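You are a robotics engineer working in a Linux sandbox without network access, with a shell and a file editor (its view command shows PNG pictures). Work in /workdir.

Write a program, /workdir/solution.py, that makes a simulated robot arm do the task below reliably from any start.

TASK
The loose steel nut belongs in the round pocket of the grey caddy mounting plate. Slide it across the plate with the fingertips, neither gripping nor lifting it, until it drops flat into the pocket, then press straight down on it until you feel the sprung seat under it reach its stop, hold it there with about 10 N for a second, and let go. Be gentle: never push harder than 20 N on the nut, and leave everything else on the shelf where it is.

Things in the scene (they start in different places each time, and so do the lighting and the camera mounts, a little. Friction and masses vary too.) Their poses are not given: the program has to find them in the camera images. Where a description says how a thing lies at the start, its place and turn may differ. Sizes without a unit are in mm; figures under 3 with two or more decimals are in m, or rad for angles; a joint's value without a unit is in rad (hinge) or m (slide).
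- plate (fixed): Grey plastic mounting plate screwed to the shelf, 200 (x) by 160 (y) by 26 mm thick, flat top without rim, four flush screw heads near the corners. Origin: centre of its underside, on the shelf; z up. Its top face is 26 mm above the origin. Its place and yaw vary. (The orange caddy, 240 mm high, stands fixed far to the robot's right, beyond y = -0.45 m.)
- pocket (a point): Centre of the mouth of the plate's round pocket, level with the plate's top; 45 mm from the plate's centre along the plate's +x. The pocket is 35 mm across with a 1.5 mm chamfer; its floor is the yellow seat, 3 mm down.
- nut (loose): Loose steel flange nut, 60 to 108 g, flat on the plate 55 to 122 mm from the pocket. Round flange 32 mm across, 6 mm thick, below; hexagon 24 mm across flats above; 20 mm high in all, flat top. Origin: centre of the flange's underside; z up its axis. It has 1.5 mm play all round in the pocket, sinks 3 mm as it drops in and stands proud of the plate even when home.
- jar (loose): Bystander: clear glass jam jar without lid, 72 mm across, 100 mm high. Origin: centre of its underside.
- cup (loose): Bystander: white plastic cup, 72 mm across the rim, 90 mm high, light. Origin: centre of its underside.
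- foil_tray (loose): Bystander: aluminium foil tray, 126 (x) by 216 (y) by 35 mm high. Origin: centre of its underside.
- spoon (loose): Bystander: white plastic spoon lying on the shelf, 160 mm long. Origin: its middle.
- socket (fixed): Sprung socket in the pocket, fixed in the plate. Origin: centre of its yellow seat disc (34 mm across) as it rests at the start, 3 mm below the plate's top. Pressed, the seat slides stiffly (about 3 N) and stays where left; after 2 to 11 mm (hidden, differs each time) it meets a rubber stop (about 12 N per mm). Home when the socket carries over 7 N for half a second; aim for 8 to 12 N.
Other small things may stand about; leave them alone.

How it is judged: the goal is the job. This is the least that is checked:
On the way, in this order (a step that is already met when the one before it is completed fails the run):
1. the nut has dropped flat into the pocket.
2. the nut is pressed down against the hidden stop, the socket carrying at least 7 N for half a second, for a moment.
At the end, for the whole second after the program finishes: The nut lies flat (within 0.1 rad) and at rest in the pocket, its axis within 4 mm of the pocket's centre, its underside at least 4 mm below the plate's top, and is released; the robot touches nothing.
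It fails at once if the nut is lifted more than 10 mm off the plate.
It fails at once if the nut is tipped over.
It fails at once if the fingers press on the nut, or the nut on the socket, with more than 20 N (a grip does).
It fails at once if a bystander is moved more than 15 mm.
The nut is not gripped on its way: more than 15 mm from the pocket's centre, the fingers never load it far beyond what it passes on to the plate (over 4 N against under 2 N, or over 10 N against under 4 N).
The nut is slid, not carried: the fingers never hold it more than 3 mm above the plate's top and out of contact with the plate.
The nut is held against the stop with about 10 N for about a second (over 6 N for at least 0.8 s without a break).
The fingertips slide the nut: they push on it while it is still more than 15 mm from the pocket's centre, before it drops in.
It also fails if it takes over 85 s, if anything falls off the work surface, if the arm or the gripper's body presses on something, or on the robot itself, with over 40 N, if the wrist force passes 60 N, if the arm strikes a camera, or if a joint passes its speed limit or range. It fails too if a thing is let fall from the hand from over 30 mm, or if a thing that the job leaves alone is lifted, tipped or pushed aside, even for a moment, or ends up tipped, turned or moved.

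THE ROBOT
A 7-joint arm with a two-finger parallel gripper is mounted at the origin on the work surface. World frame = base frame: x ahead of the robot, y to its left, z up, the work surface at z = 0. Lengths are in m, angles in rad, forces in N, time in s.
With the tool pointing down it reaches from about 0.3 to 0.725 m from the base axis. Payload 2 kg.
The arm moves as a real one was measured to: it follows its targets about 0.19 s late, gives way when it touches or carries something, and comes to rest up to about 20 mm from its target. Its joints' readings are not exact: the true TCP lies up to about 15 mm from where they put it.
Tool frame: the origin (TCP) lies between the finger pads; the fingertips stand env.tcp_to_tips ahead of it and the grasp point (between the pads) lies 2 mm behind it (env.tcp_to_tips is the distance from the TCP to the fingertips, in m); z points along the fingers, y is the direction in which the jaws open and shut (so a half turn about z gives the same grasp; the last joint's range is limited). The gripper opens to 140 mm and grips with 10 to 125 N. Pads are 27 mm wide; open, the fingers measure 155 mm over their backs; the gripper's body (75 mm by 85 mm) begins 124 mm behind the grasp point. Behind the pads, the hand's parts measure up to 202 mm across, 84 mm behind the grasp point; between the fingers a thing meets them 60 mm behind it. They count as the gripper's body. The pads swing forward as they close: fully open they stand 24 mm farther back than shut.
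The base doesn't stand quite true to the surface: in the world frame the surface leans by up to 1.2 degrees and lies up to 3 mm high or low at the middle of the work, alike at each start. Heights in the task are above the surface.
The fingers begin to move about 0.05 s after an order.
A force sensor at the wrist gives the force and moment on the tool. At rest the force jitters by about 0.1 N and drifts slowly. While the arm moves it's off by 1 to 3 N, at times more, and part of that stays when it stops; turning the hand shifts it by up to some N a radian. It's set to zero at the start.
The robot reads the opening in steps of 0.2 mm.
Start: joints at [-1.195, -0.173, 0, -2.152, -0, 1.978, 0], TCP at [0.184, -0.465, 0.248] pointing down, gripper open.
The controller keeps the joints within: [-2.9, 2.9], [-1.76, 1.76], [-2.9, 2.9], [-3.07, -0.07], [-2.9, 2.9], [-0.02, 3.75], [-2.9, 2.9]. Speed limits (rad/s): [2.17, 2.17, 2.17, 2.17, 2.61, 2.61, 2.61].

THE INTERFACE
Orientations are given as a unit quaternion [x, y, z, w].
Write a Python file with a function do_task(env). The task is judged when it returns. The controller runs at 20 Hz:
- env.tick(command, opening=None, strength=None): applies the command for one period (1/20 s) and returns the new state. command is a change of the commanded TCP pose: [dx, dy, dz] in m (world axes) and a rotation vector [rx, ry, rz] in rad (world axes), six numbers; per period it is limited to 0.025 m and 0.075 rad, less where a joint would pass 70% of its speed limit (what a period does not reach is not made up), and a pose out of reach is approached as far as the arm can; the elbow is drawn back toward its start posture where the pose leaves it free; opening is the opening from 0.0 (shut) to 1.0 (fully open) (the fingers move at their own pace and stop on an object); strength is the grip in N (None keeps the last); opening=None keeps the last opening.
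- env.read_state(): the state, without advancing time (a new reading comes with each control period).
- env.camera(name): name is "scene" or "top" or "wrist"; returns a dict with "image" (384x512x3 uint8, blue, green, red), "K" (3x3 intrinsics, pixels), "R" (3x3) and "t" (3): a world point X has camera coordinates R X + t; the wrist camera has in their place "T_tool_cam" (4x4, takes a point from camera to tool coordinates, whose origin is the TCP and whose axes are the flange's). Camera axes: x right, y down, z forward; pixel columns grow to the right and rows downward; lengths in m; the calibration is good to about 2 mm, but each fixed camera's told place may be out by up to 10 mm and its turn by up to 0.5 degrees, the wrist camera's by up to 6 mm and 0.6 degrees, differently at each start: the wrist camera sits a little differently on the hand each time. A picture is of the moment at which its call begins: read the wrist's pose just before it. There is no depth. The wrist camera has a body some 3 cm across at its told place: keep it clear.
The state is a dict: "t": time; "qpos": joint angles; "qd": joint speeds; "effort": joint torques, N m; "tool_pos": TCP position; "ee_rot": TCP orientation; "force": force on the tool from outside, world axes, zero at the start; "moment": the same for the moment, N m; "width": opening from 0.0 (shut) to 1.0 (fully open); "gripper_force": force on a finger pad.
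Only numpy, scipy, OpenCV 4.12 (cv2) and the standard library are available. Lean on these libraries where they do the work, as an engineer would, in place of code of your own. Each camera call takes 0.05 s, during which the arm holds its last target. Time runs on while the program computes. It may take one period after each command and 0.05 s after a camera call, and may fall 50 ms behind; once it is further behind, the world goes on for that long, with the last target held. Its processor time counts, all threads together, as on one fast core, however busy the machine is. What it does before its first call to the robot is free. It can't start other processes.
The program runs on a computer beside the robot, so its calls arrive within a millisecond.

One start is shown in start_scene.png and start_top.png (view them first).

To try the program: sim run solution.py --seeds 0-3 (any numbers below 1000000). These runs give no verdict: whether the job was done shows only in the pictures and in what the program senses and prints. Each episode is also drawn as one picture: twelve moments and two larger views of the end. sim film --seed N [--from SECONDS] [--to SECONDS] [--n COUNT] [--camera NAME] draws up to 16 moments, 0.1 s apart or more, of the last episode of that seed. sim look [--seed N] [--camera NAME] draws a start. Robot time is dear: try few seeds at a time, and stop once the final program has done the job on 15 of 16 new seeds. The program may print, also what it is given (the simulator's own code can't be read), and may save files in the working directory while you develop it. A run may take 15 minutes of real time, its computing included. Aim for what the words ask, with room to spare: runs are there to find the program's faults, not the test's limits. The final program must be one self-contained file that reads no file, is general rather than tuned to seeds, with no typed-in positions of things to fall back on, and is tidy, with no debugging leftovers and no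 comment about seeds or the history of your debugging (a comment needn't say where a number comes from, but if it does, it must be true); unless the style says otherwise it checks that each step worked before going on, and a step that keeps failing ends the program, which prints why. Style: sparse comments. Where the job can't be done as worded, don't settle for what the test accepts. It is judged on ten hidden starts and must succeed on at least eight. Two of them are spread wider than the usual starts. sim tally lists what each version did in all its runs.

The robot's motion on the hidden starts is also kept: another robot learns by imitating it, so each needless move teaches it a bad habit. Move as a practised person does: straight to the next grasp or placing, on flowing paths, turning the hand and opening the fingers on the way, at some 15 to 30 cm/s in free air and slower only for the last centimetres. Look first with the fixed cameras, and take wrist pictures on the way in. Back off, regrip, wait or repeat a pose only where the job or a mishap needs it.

View /workdir/start_scene.png

View /workdir/start_top.png

```bash
cd /workdir; ls -la; sim --help; sim run --help; sim look --help; sim film --help; nproc; python3 -V
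```

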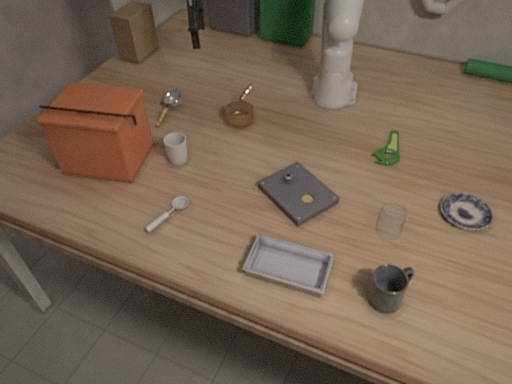

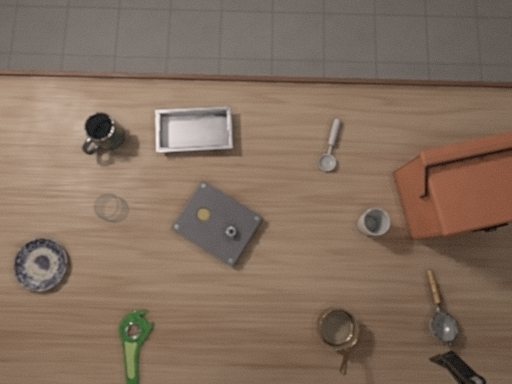

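```text
total 524
drwxr-xr-x  3 agent agent   4096 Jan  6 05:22 .
drwxr-xr-x 23 root  root    4096 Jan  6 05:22 ..
drwxr-xr-x  2 agent agent   4096 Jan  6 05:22 pics
-rw-r--r--  1 agent agent 269916 Jan  1  1970 start_scene.png
-rw-r--r--  1 agent agent 252476 Jan  1  1970 start_top.png
usage: sim [-h] {run,look,film,tally} ...

positional arguments:
  {run,look,film,tally}

options:
  -h, --help            show this help message and exit
usage: sim run [-h] [--seeds SEEDS] [--film] program

positional arguments:
  program

options:
  -h, --help     show this help message and exit
  --seeds SEEDS
  --film
usage: sim look [-h] [--seed SEED] [--camera CAMERA]

options:
  -h, --help       show this help message and exit
  --seed SEED
  --camera CAMERA
usage: sim film [-h] [--seed SEED] [--from START] [--to STOP] [--n N]
                [--camera CAMERA]

options:
  -h, --help       show this help message and exit
  --seed SEED
  --from START
  --to STOP
  --n N
  --camera CAMERA
4
Python 3.13.15
```

```bash
cd /workdir; mkdir -p dev; cat > dev/snap.py <<'E'
import numpy as np, cv2, pickle, time, os
def do_task(env):
    s=env.read_state()
    d={n:env.camera(n) for n in ("scene","top","wrist")}
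    d['s']=s
    np.set_printoptions(precision=4,suppress=True)
    k=len([f for f in os.listdir('/workdir/dev') if f.startswith('snap_')])
    pickle.dump(d,open('/workdir/dev/snap_%d.pkl'%k,'wb'))
    print(k,s,env.tcp_to_tips,[a for a in dir(env) if a[0]!='_'])
    for n in ("scene","top","wrist"):
        print(n,{k:v for k,v in d[n].items() if k!='image'})
E
sim run dev/snap.py --seeds 0; ls dev pics
```

```text
seed 0: ran (1.45 s)
  peaks (forces smoothed over 0.04 s; joint_speed as a share of its limit): {'wrist_N': 0.07, 'joint_speed': 0.0}
  printed:
    0 {'t': 0.0, 'qpos': array([-1.195 , -0.1711,  0.    , -2.1566, -0.    ,  1.9781,  0.    ]), 'qd': array([-0.0014, -0.0001, -0.0016,  0.0001,  0.0003,  0.0019, -0.0002]), 'effort': array([ -0.2578, -26.6561,  -0.4533,  24.6717,   0.6265,   2.7591,
             0.0091]), 'tool_pos': array([ 0.1827, -0.463 ,  0.2447]), 'ee_rot': array([ 0.8267, -0.5626, -0.0031, -0.0021]), 'force': array([0., 0., 0.]), 'moment': array([-0.0042, -0.0027, -0.0063]), 'gripper_force': 0.0, 'width': 0.9997714285714283} 0.017 ['MotionError', 'camera', 'read_state', 'tcp_to_tips', 'tick']
    scene {'K': array([[439.6198,   0.    , 259.4732],
           [  0.    , 439.6198, 194.1606],
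           [  0.    ,   0.    ,   1.    ]]), 'R': array([[-0.4123,  0.9111,  0.0006],
           [ 0.6643,  0.301 , -0.6842],
           [-0.6235, -0.2817, -0.7293]]), 't': array([ 0.2952, -0.3702,  1.7253])}
    top {'K': array([[418.8787,   0.    , 256.9286],
           [  0.    , 418.8787, 189.3568],
           [  0.    ,   0.    ,   1.    ]]), 'R': array([[ 0.008 , -1.    ,  0.0055],
           [-0.9806, -0.0089, -0.1959],
           [ 0.196 , -0.0038, -0.9806]]), 't': array([-0.0473,  0.6297,  1.079 ])}
    wrist {'K': array([[318.7013,   0.    , 254.4248],
           [  0.    , 318.7013, 197.1491],
           [  0.    ,   0.    ,   1.    ]]), 'T_tool_cam': array([[ 0.0005,  0.9704,  0.2416, -0.0816],
           [-1.    ,  0.0003,  0.0011,  0.0001],
           [ 0.001 , -0.2416,  0.9704, -0.2074],
           [ 0.    ,  0.    ,  0.    ,  1.    ]])}
1 run
dev:
snap.py
snap_0.pkl

pics:
```

```bash
cd /workdir; sim run dev/snap.py --seeds 1-11 | grep -E "^seed"; sim tally; ls . pics dev; cat > dev/mont.py <<'E'
import pickle,cv2,numpy as np
D=[pickle.load(open(f'/workdir/dev/snap_{k}.pkl','rb')) for k in range(12)]
for n in('top','scene'):
    cv2.imwrite(f'/workdir/dev/m_{n}.png',np.vstack([np.hstack([D[r*3+c][n]['image'] for c in range(3)]) for r in range(4)]))
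cv2.imwrite('/workdir/dev/m_wrist.png',D[0]['wrist']['image'])
E
python3 dev/mont.py
```

View /workdir/dev/m_top.png

View /workdir/dev/m_scene.png

View /workdir/dev/m_wrist.png

```text
seed 1: ran (1.45 s)
seed 2: ran (1.45 s)
seed 3: ran (1.45 s)
seed 4: ran (1.45 s)
seed 5: ran (1.45 s)
seed 6: ran (1.45 s)
seed 7: ran (1.45 s)
seed 8: ran (1.45 s)
seed 9: ran (1.45 s)
seed 10: ran (1.45 s)
seed 11: ran (1.45 s)
version 1, dev/snap.py: 12 runs, on seeds 0-11; peak wrist force 0 N, highest fall 0 mm, largest shift of a thing to be left alone 0 mm
The program as it stands hasn't run.
.:
dev
pics
start_scene.png
start_top.png

dev:
snap.py
snap_0.pkl
snap_1.pkl
snap_10.pkl
snap_11.pkl
snap_2.pkl
snap_3.pkl
snap_4.pkl
snap_5.pkl
snap_6.pkl
snap_7.pkl
snap_8.pkl
snap_9.pkl

pics:
```

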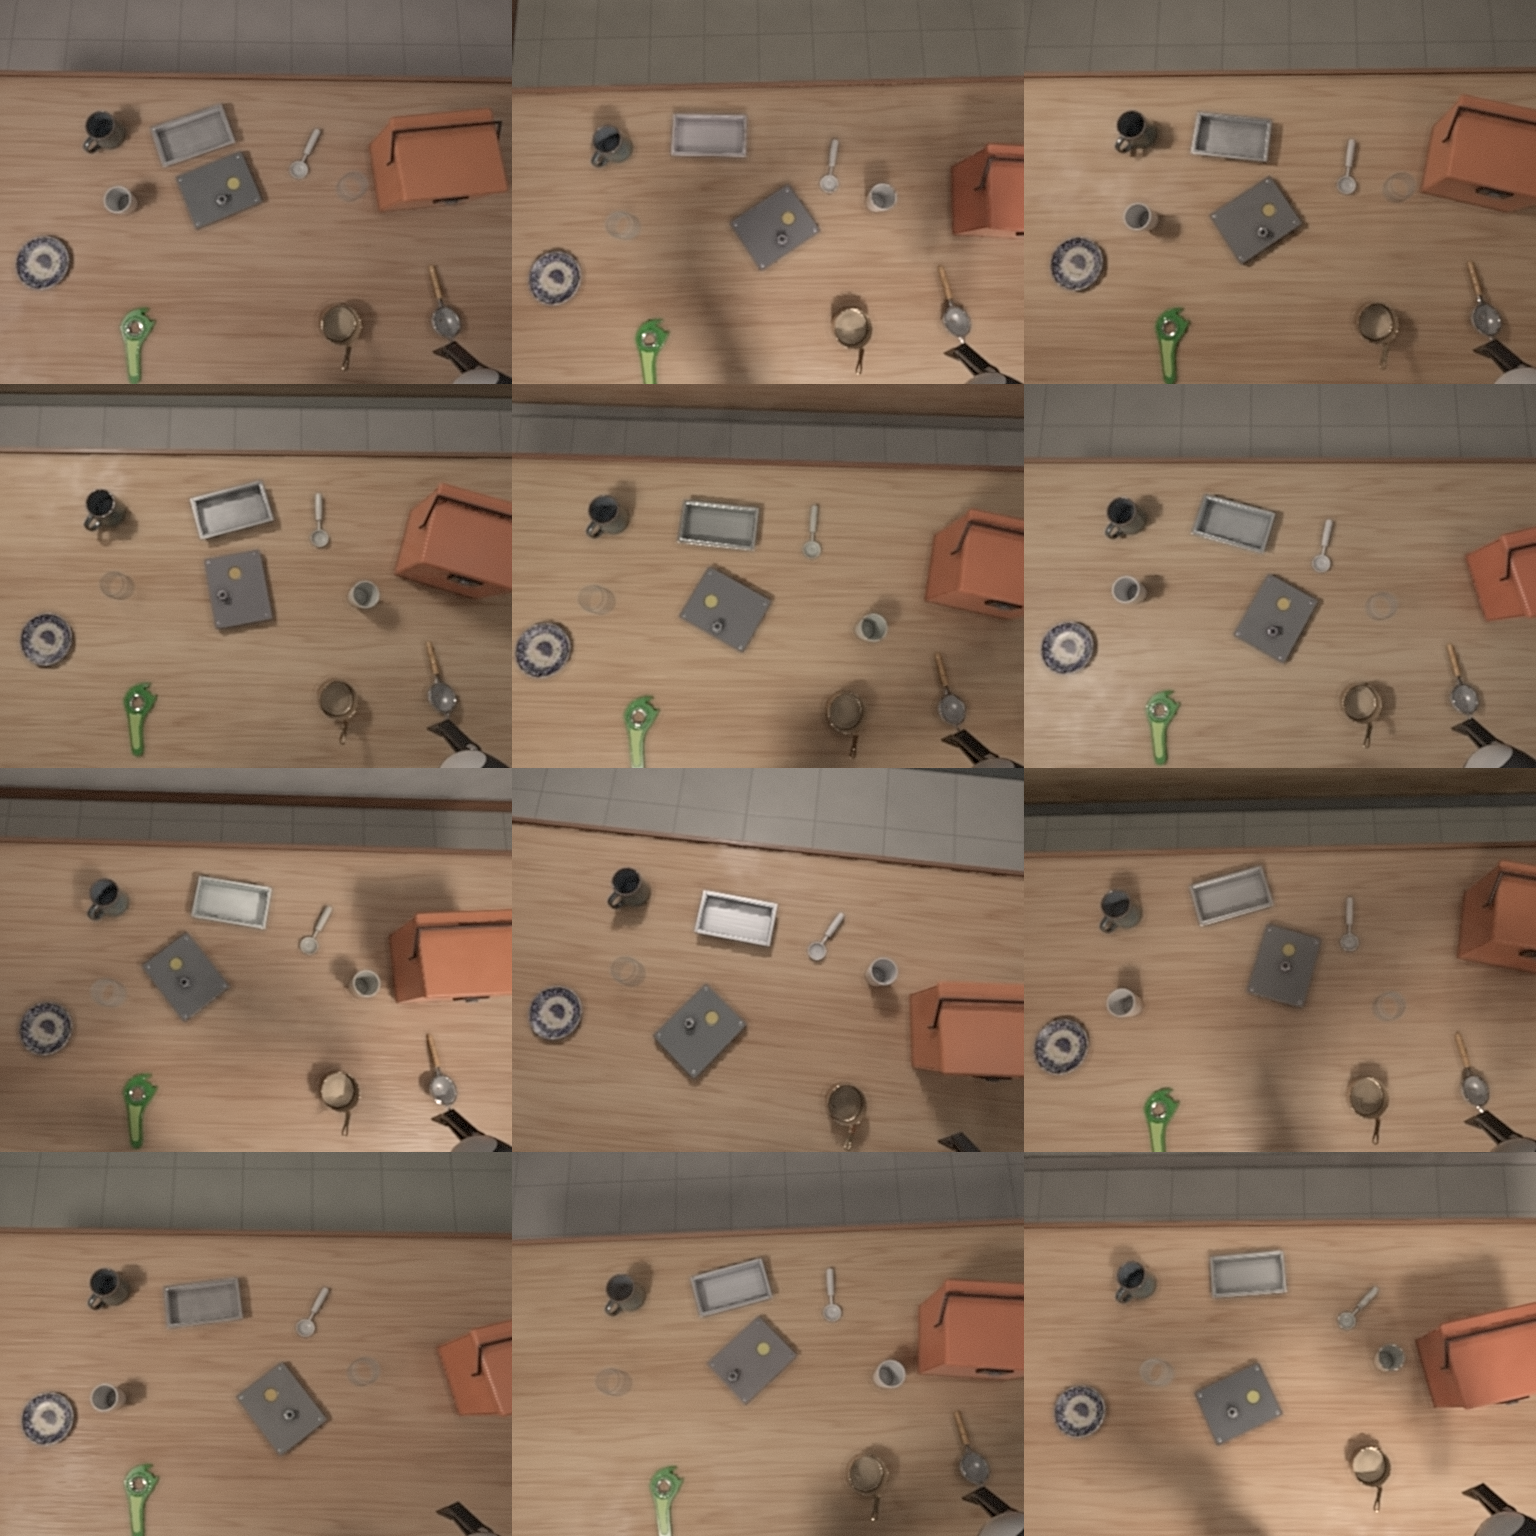

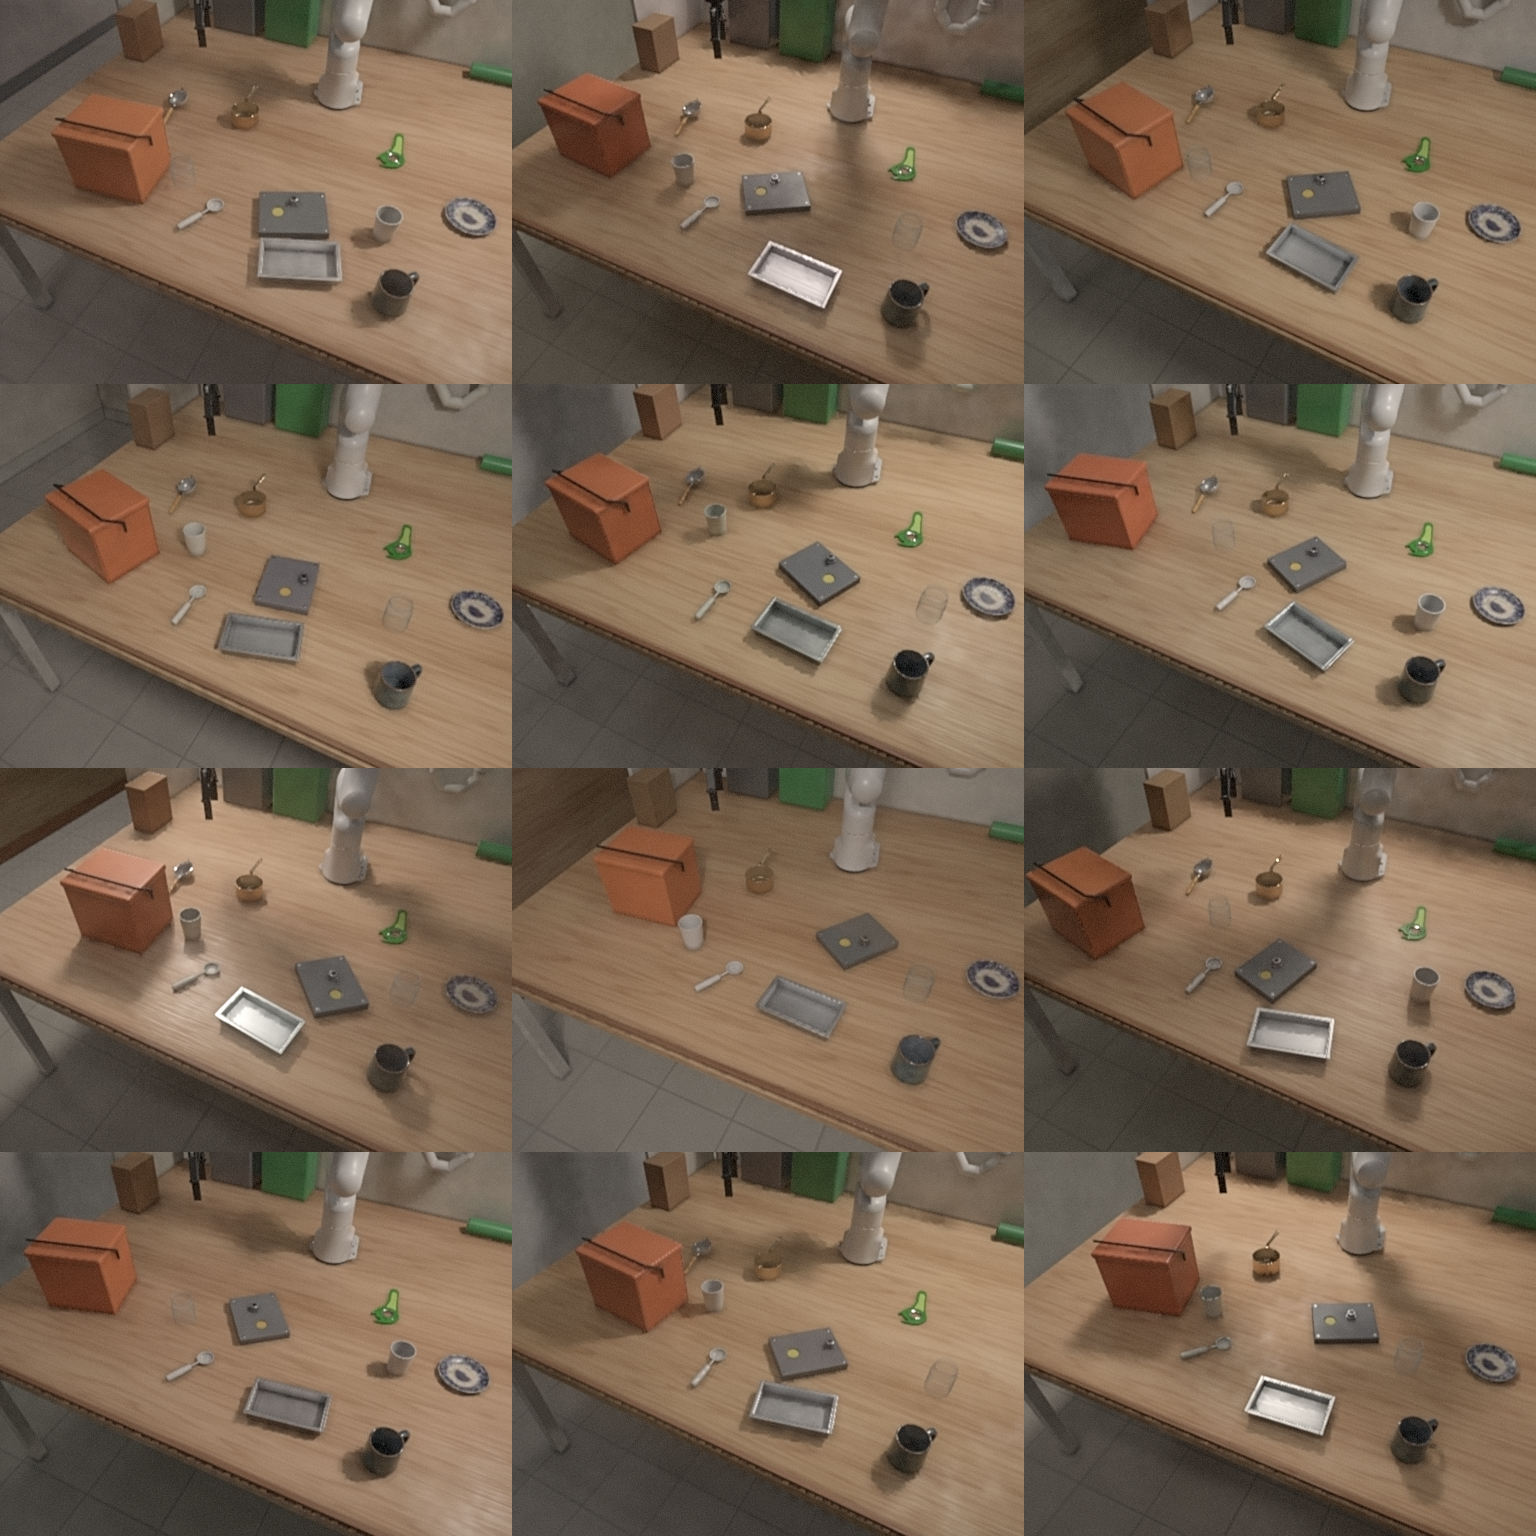

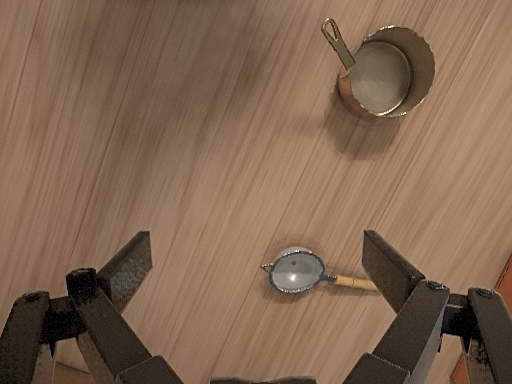

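```bash
cd /workdir; cat > dev/z.py <<'E'
import pickle,cv2,numpy as np
from scipy.spatial.transform import Rotation as Ro
np.set_printoptions(precision=4,suppress=True,linewidth=150)
D=[pickle.load(open(f'/workdir/dev/snap_{k}.pkl','rb')) for k in range(12)]
P=[(233,184),(276,218),(245,211),(235,189),(199,217),(260,220),(176,196),(199,250),(264,182),(271,243),(251,197),(229,245)]
T=[]
for d,p in zip(D,P):
    w=d['wrist'];print(w['T_tool_cam'][:3,3],Ro.from_matrix(w['T_tool_cam'][:3,:3]).as_euler('zyx',degrees=True),w['K'][[0,0,1],[0,2,2]],d['s']['tool_pos'])
    c=d['top'];r=c['R'].T@np.linalg.solve(c['K'],[*p,1]);o=-c['R'].T@c['t'];X=o+r*(0.026-o[2])/r[2];print('   ',X,o)
    T.append(cv2.resize(c['image'][p[1]-50:p[1]+78,p[0]-64:p[0]+64],None,fx=3,fy=3,interpolation=cv2.INTER_CUBIC))
cv2.imwrite('dev/a.png',np.vstack([np.hstack(T[r*4:r*4+4]) for r in range(3)]))
cv2.imwrite('dev/b.png',np.vstack([np.hstack([D[r*3+c]['wrist']['image'][192:] for c in range(3)]) for r in range(4)]))
E
python3 dev/z.py
```

View /workdir/dev/a.png

View /workdir/dev/b.png

```text
[-0.0816  0.0001 -0.2074] [-89.9684  13.9801  -0.0649] [318.7013 254.4248 197.1491] [ 0.1827 -0.463   0.2447]
    [0.6521 0.0256 0.026 ] [ 0.4064 -0.0375  1.1817]
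[-0.0816  0.0001 -0.2074] [-89.9684  13.9801  -0.0649] [318.7013 254.4248 197.1491] [ 0.1827 -0.463   0.2447]
    [ 0.567  -0.1013  0.026 ] [ 0.4183 -0.0451  1.1827]
[-0.0816  0.0001 -0.2074] [-89.9684  13.9801  -0.0649] [318.7013 254.4248 197.1491] [ 0.1827 -0.463   0.2447]
    [0.5721 0.0178 0.026 ] [ 0.4023 -0.046   1.1662]
[-0.0816  0.0001 -0.2074] [-89.9684  13.9801  -0.0649] [318.7013 254.4248 197.1491] [ 0.1827 -0.463   0.2447]
    [0.6154 0.012  0.026 ] [ 0.4304 -0.0491  1.1986]
[-0.0816  0.0001 -0.2074] [-89.9684  13.9801  -0.0649] [318.7013 254.4248 197.1491] [ 0.1827 -0.463   0.2447]
    [0.5551 0.1107 0.026 ] [ 0.4011 -0.0154  1.1603]
[-0.0816  0.0001 -0.2074] [-89.9684  13.9801  -0.0649] [318.7013 254.4248 197.1491] [ 0.1827 -0.4629  0.2447]
    [ 0.5422 -0.0597  0.026 ] [ 0.4066 -0.0375  1.1914]
[-0.0816  0.0001 -0.2074] [-89.9684  13.9801  -0.0649] [318.7013 254.4248 197.1491] [ 0.1827 -0.463   0.2447]
    [0.6105 0.1868 0.026 ] [ 0.4026 -0.025   1.1981]
[-0.0816  0.0001 -0.2074] [-89.9684  13.9801  -0.0649] [318.7013 254.4248 197.1491] [ 0.1827 -0.4629  0.2447]
    [0.4538 0.1122 0.026 ] [ 0.3848 -0.0383  1.1697]
[-0.0816  0.0001 -0.2074] [-89.9684  13.9801  -0.0649] [318.7013 254.4248 197.1491] [ 0.1827 -0.463   0.2447]
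    [ 0.6702 -0.0718  0.026 ] [ 0.397  -0.0318  1.1608]
[-0.0816  0.0001 -0.2074] [-89.9684  13.9801  -0.0649] [318.7013 254.4248 197.1491] [ 0.1827 -0.463   0.2447]
    [ 0.5066 -0.0672  0.026 ] [ 0.4202 -0.0402  1.1795]
[-0.0816  0.0001 -0.2074] [-89.9684  13.9801  -0.0649] [318.7013 254.4248 197.1491] [ 0.1827 -0.463   0.2447]
    [0.6162 0.0035 0.026 ] [ 0.3995 -0.0467  1.182 ]
[-0.0816  0.0001 -0.2074] [-89.9684  13.9801  -0.0649] [318.7013 254.4248 197.1491] [ 0.1827 -0.463   0.2447]
    [0.4502 0.0546 0.026 ] [ 0.4119 -0.0361  1.1964]
```

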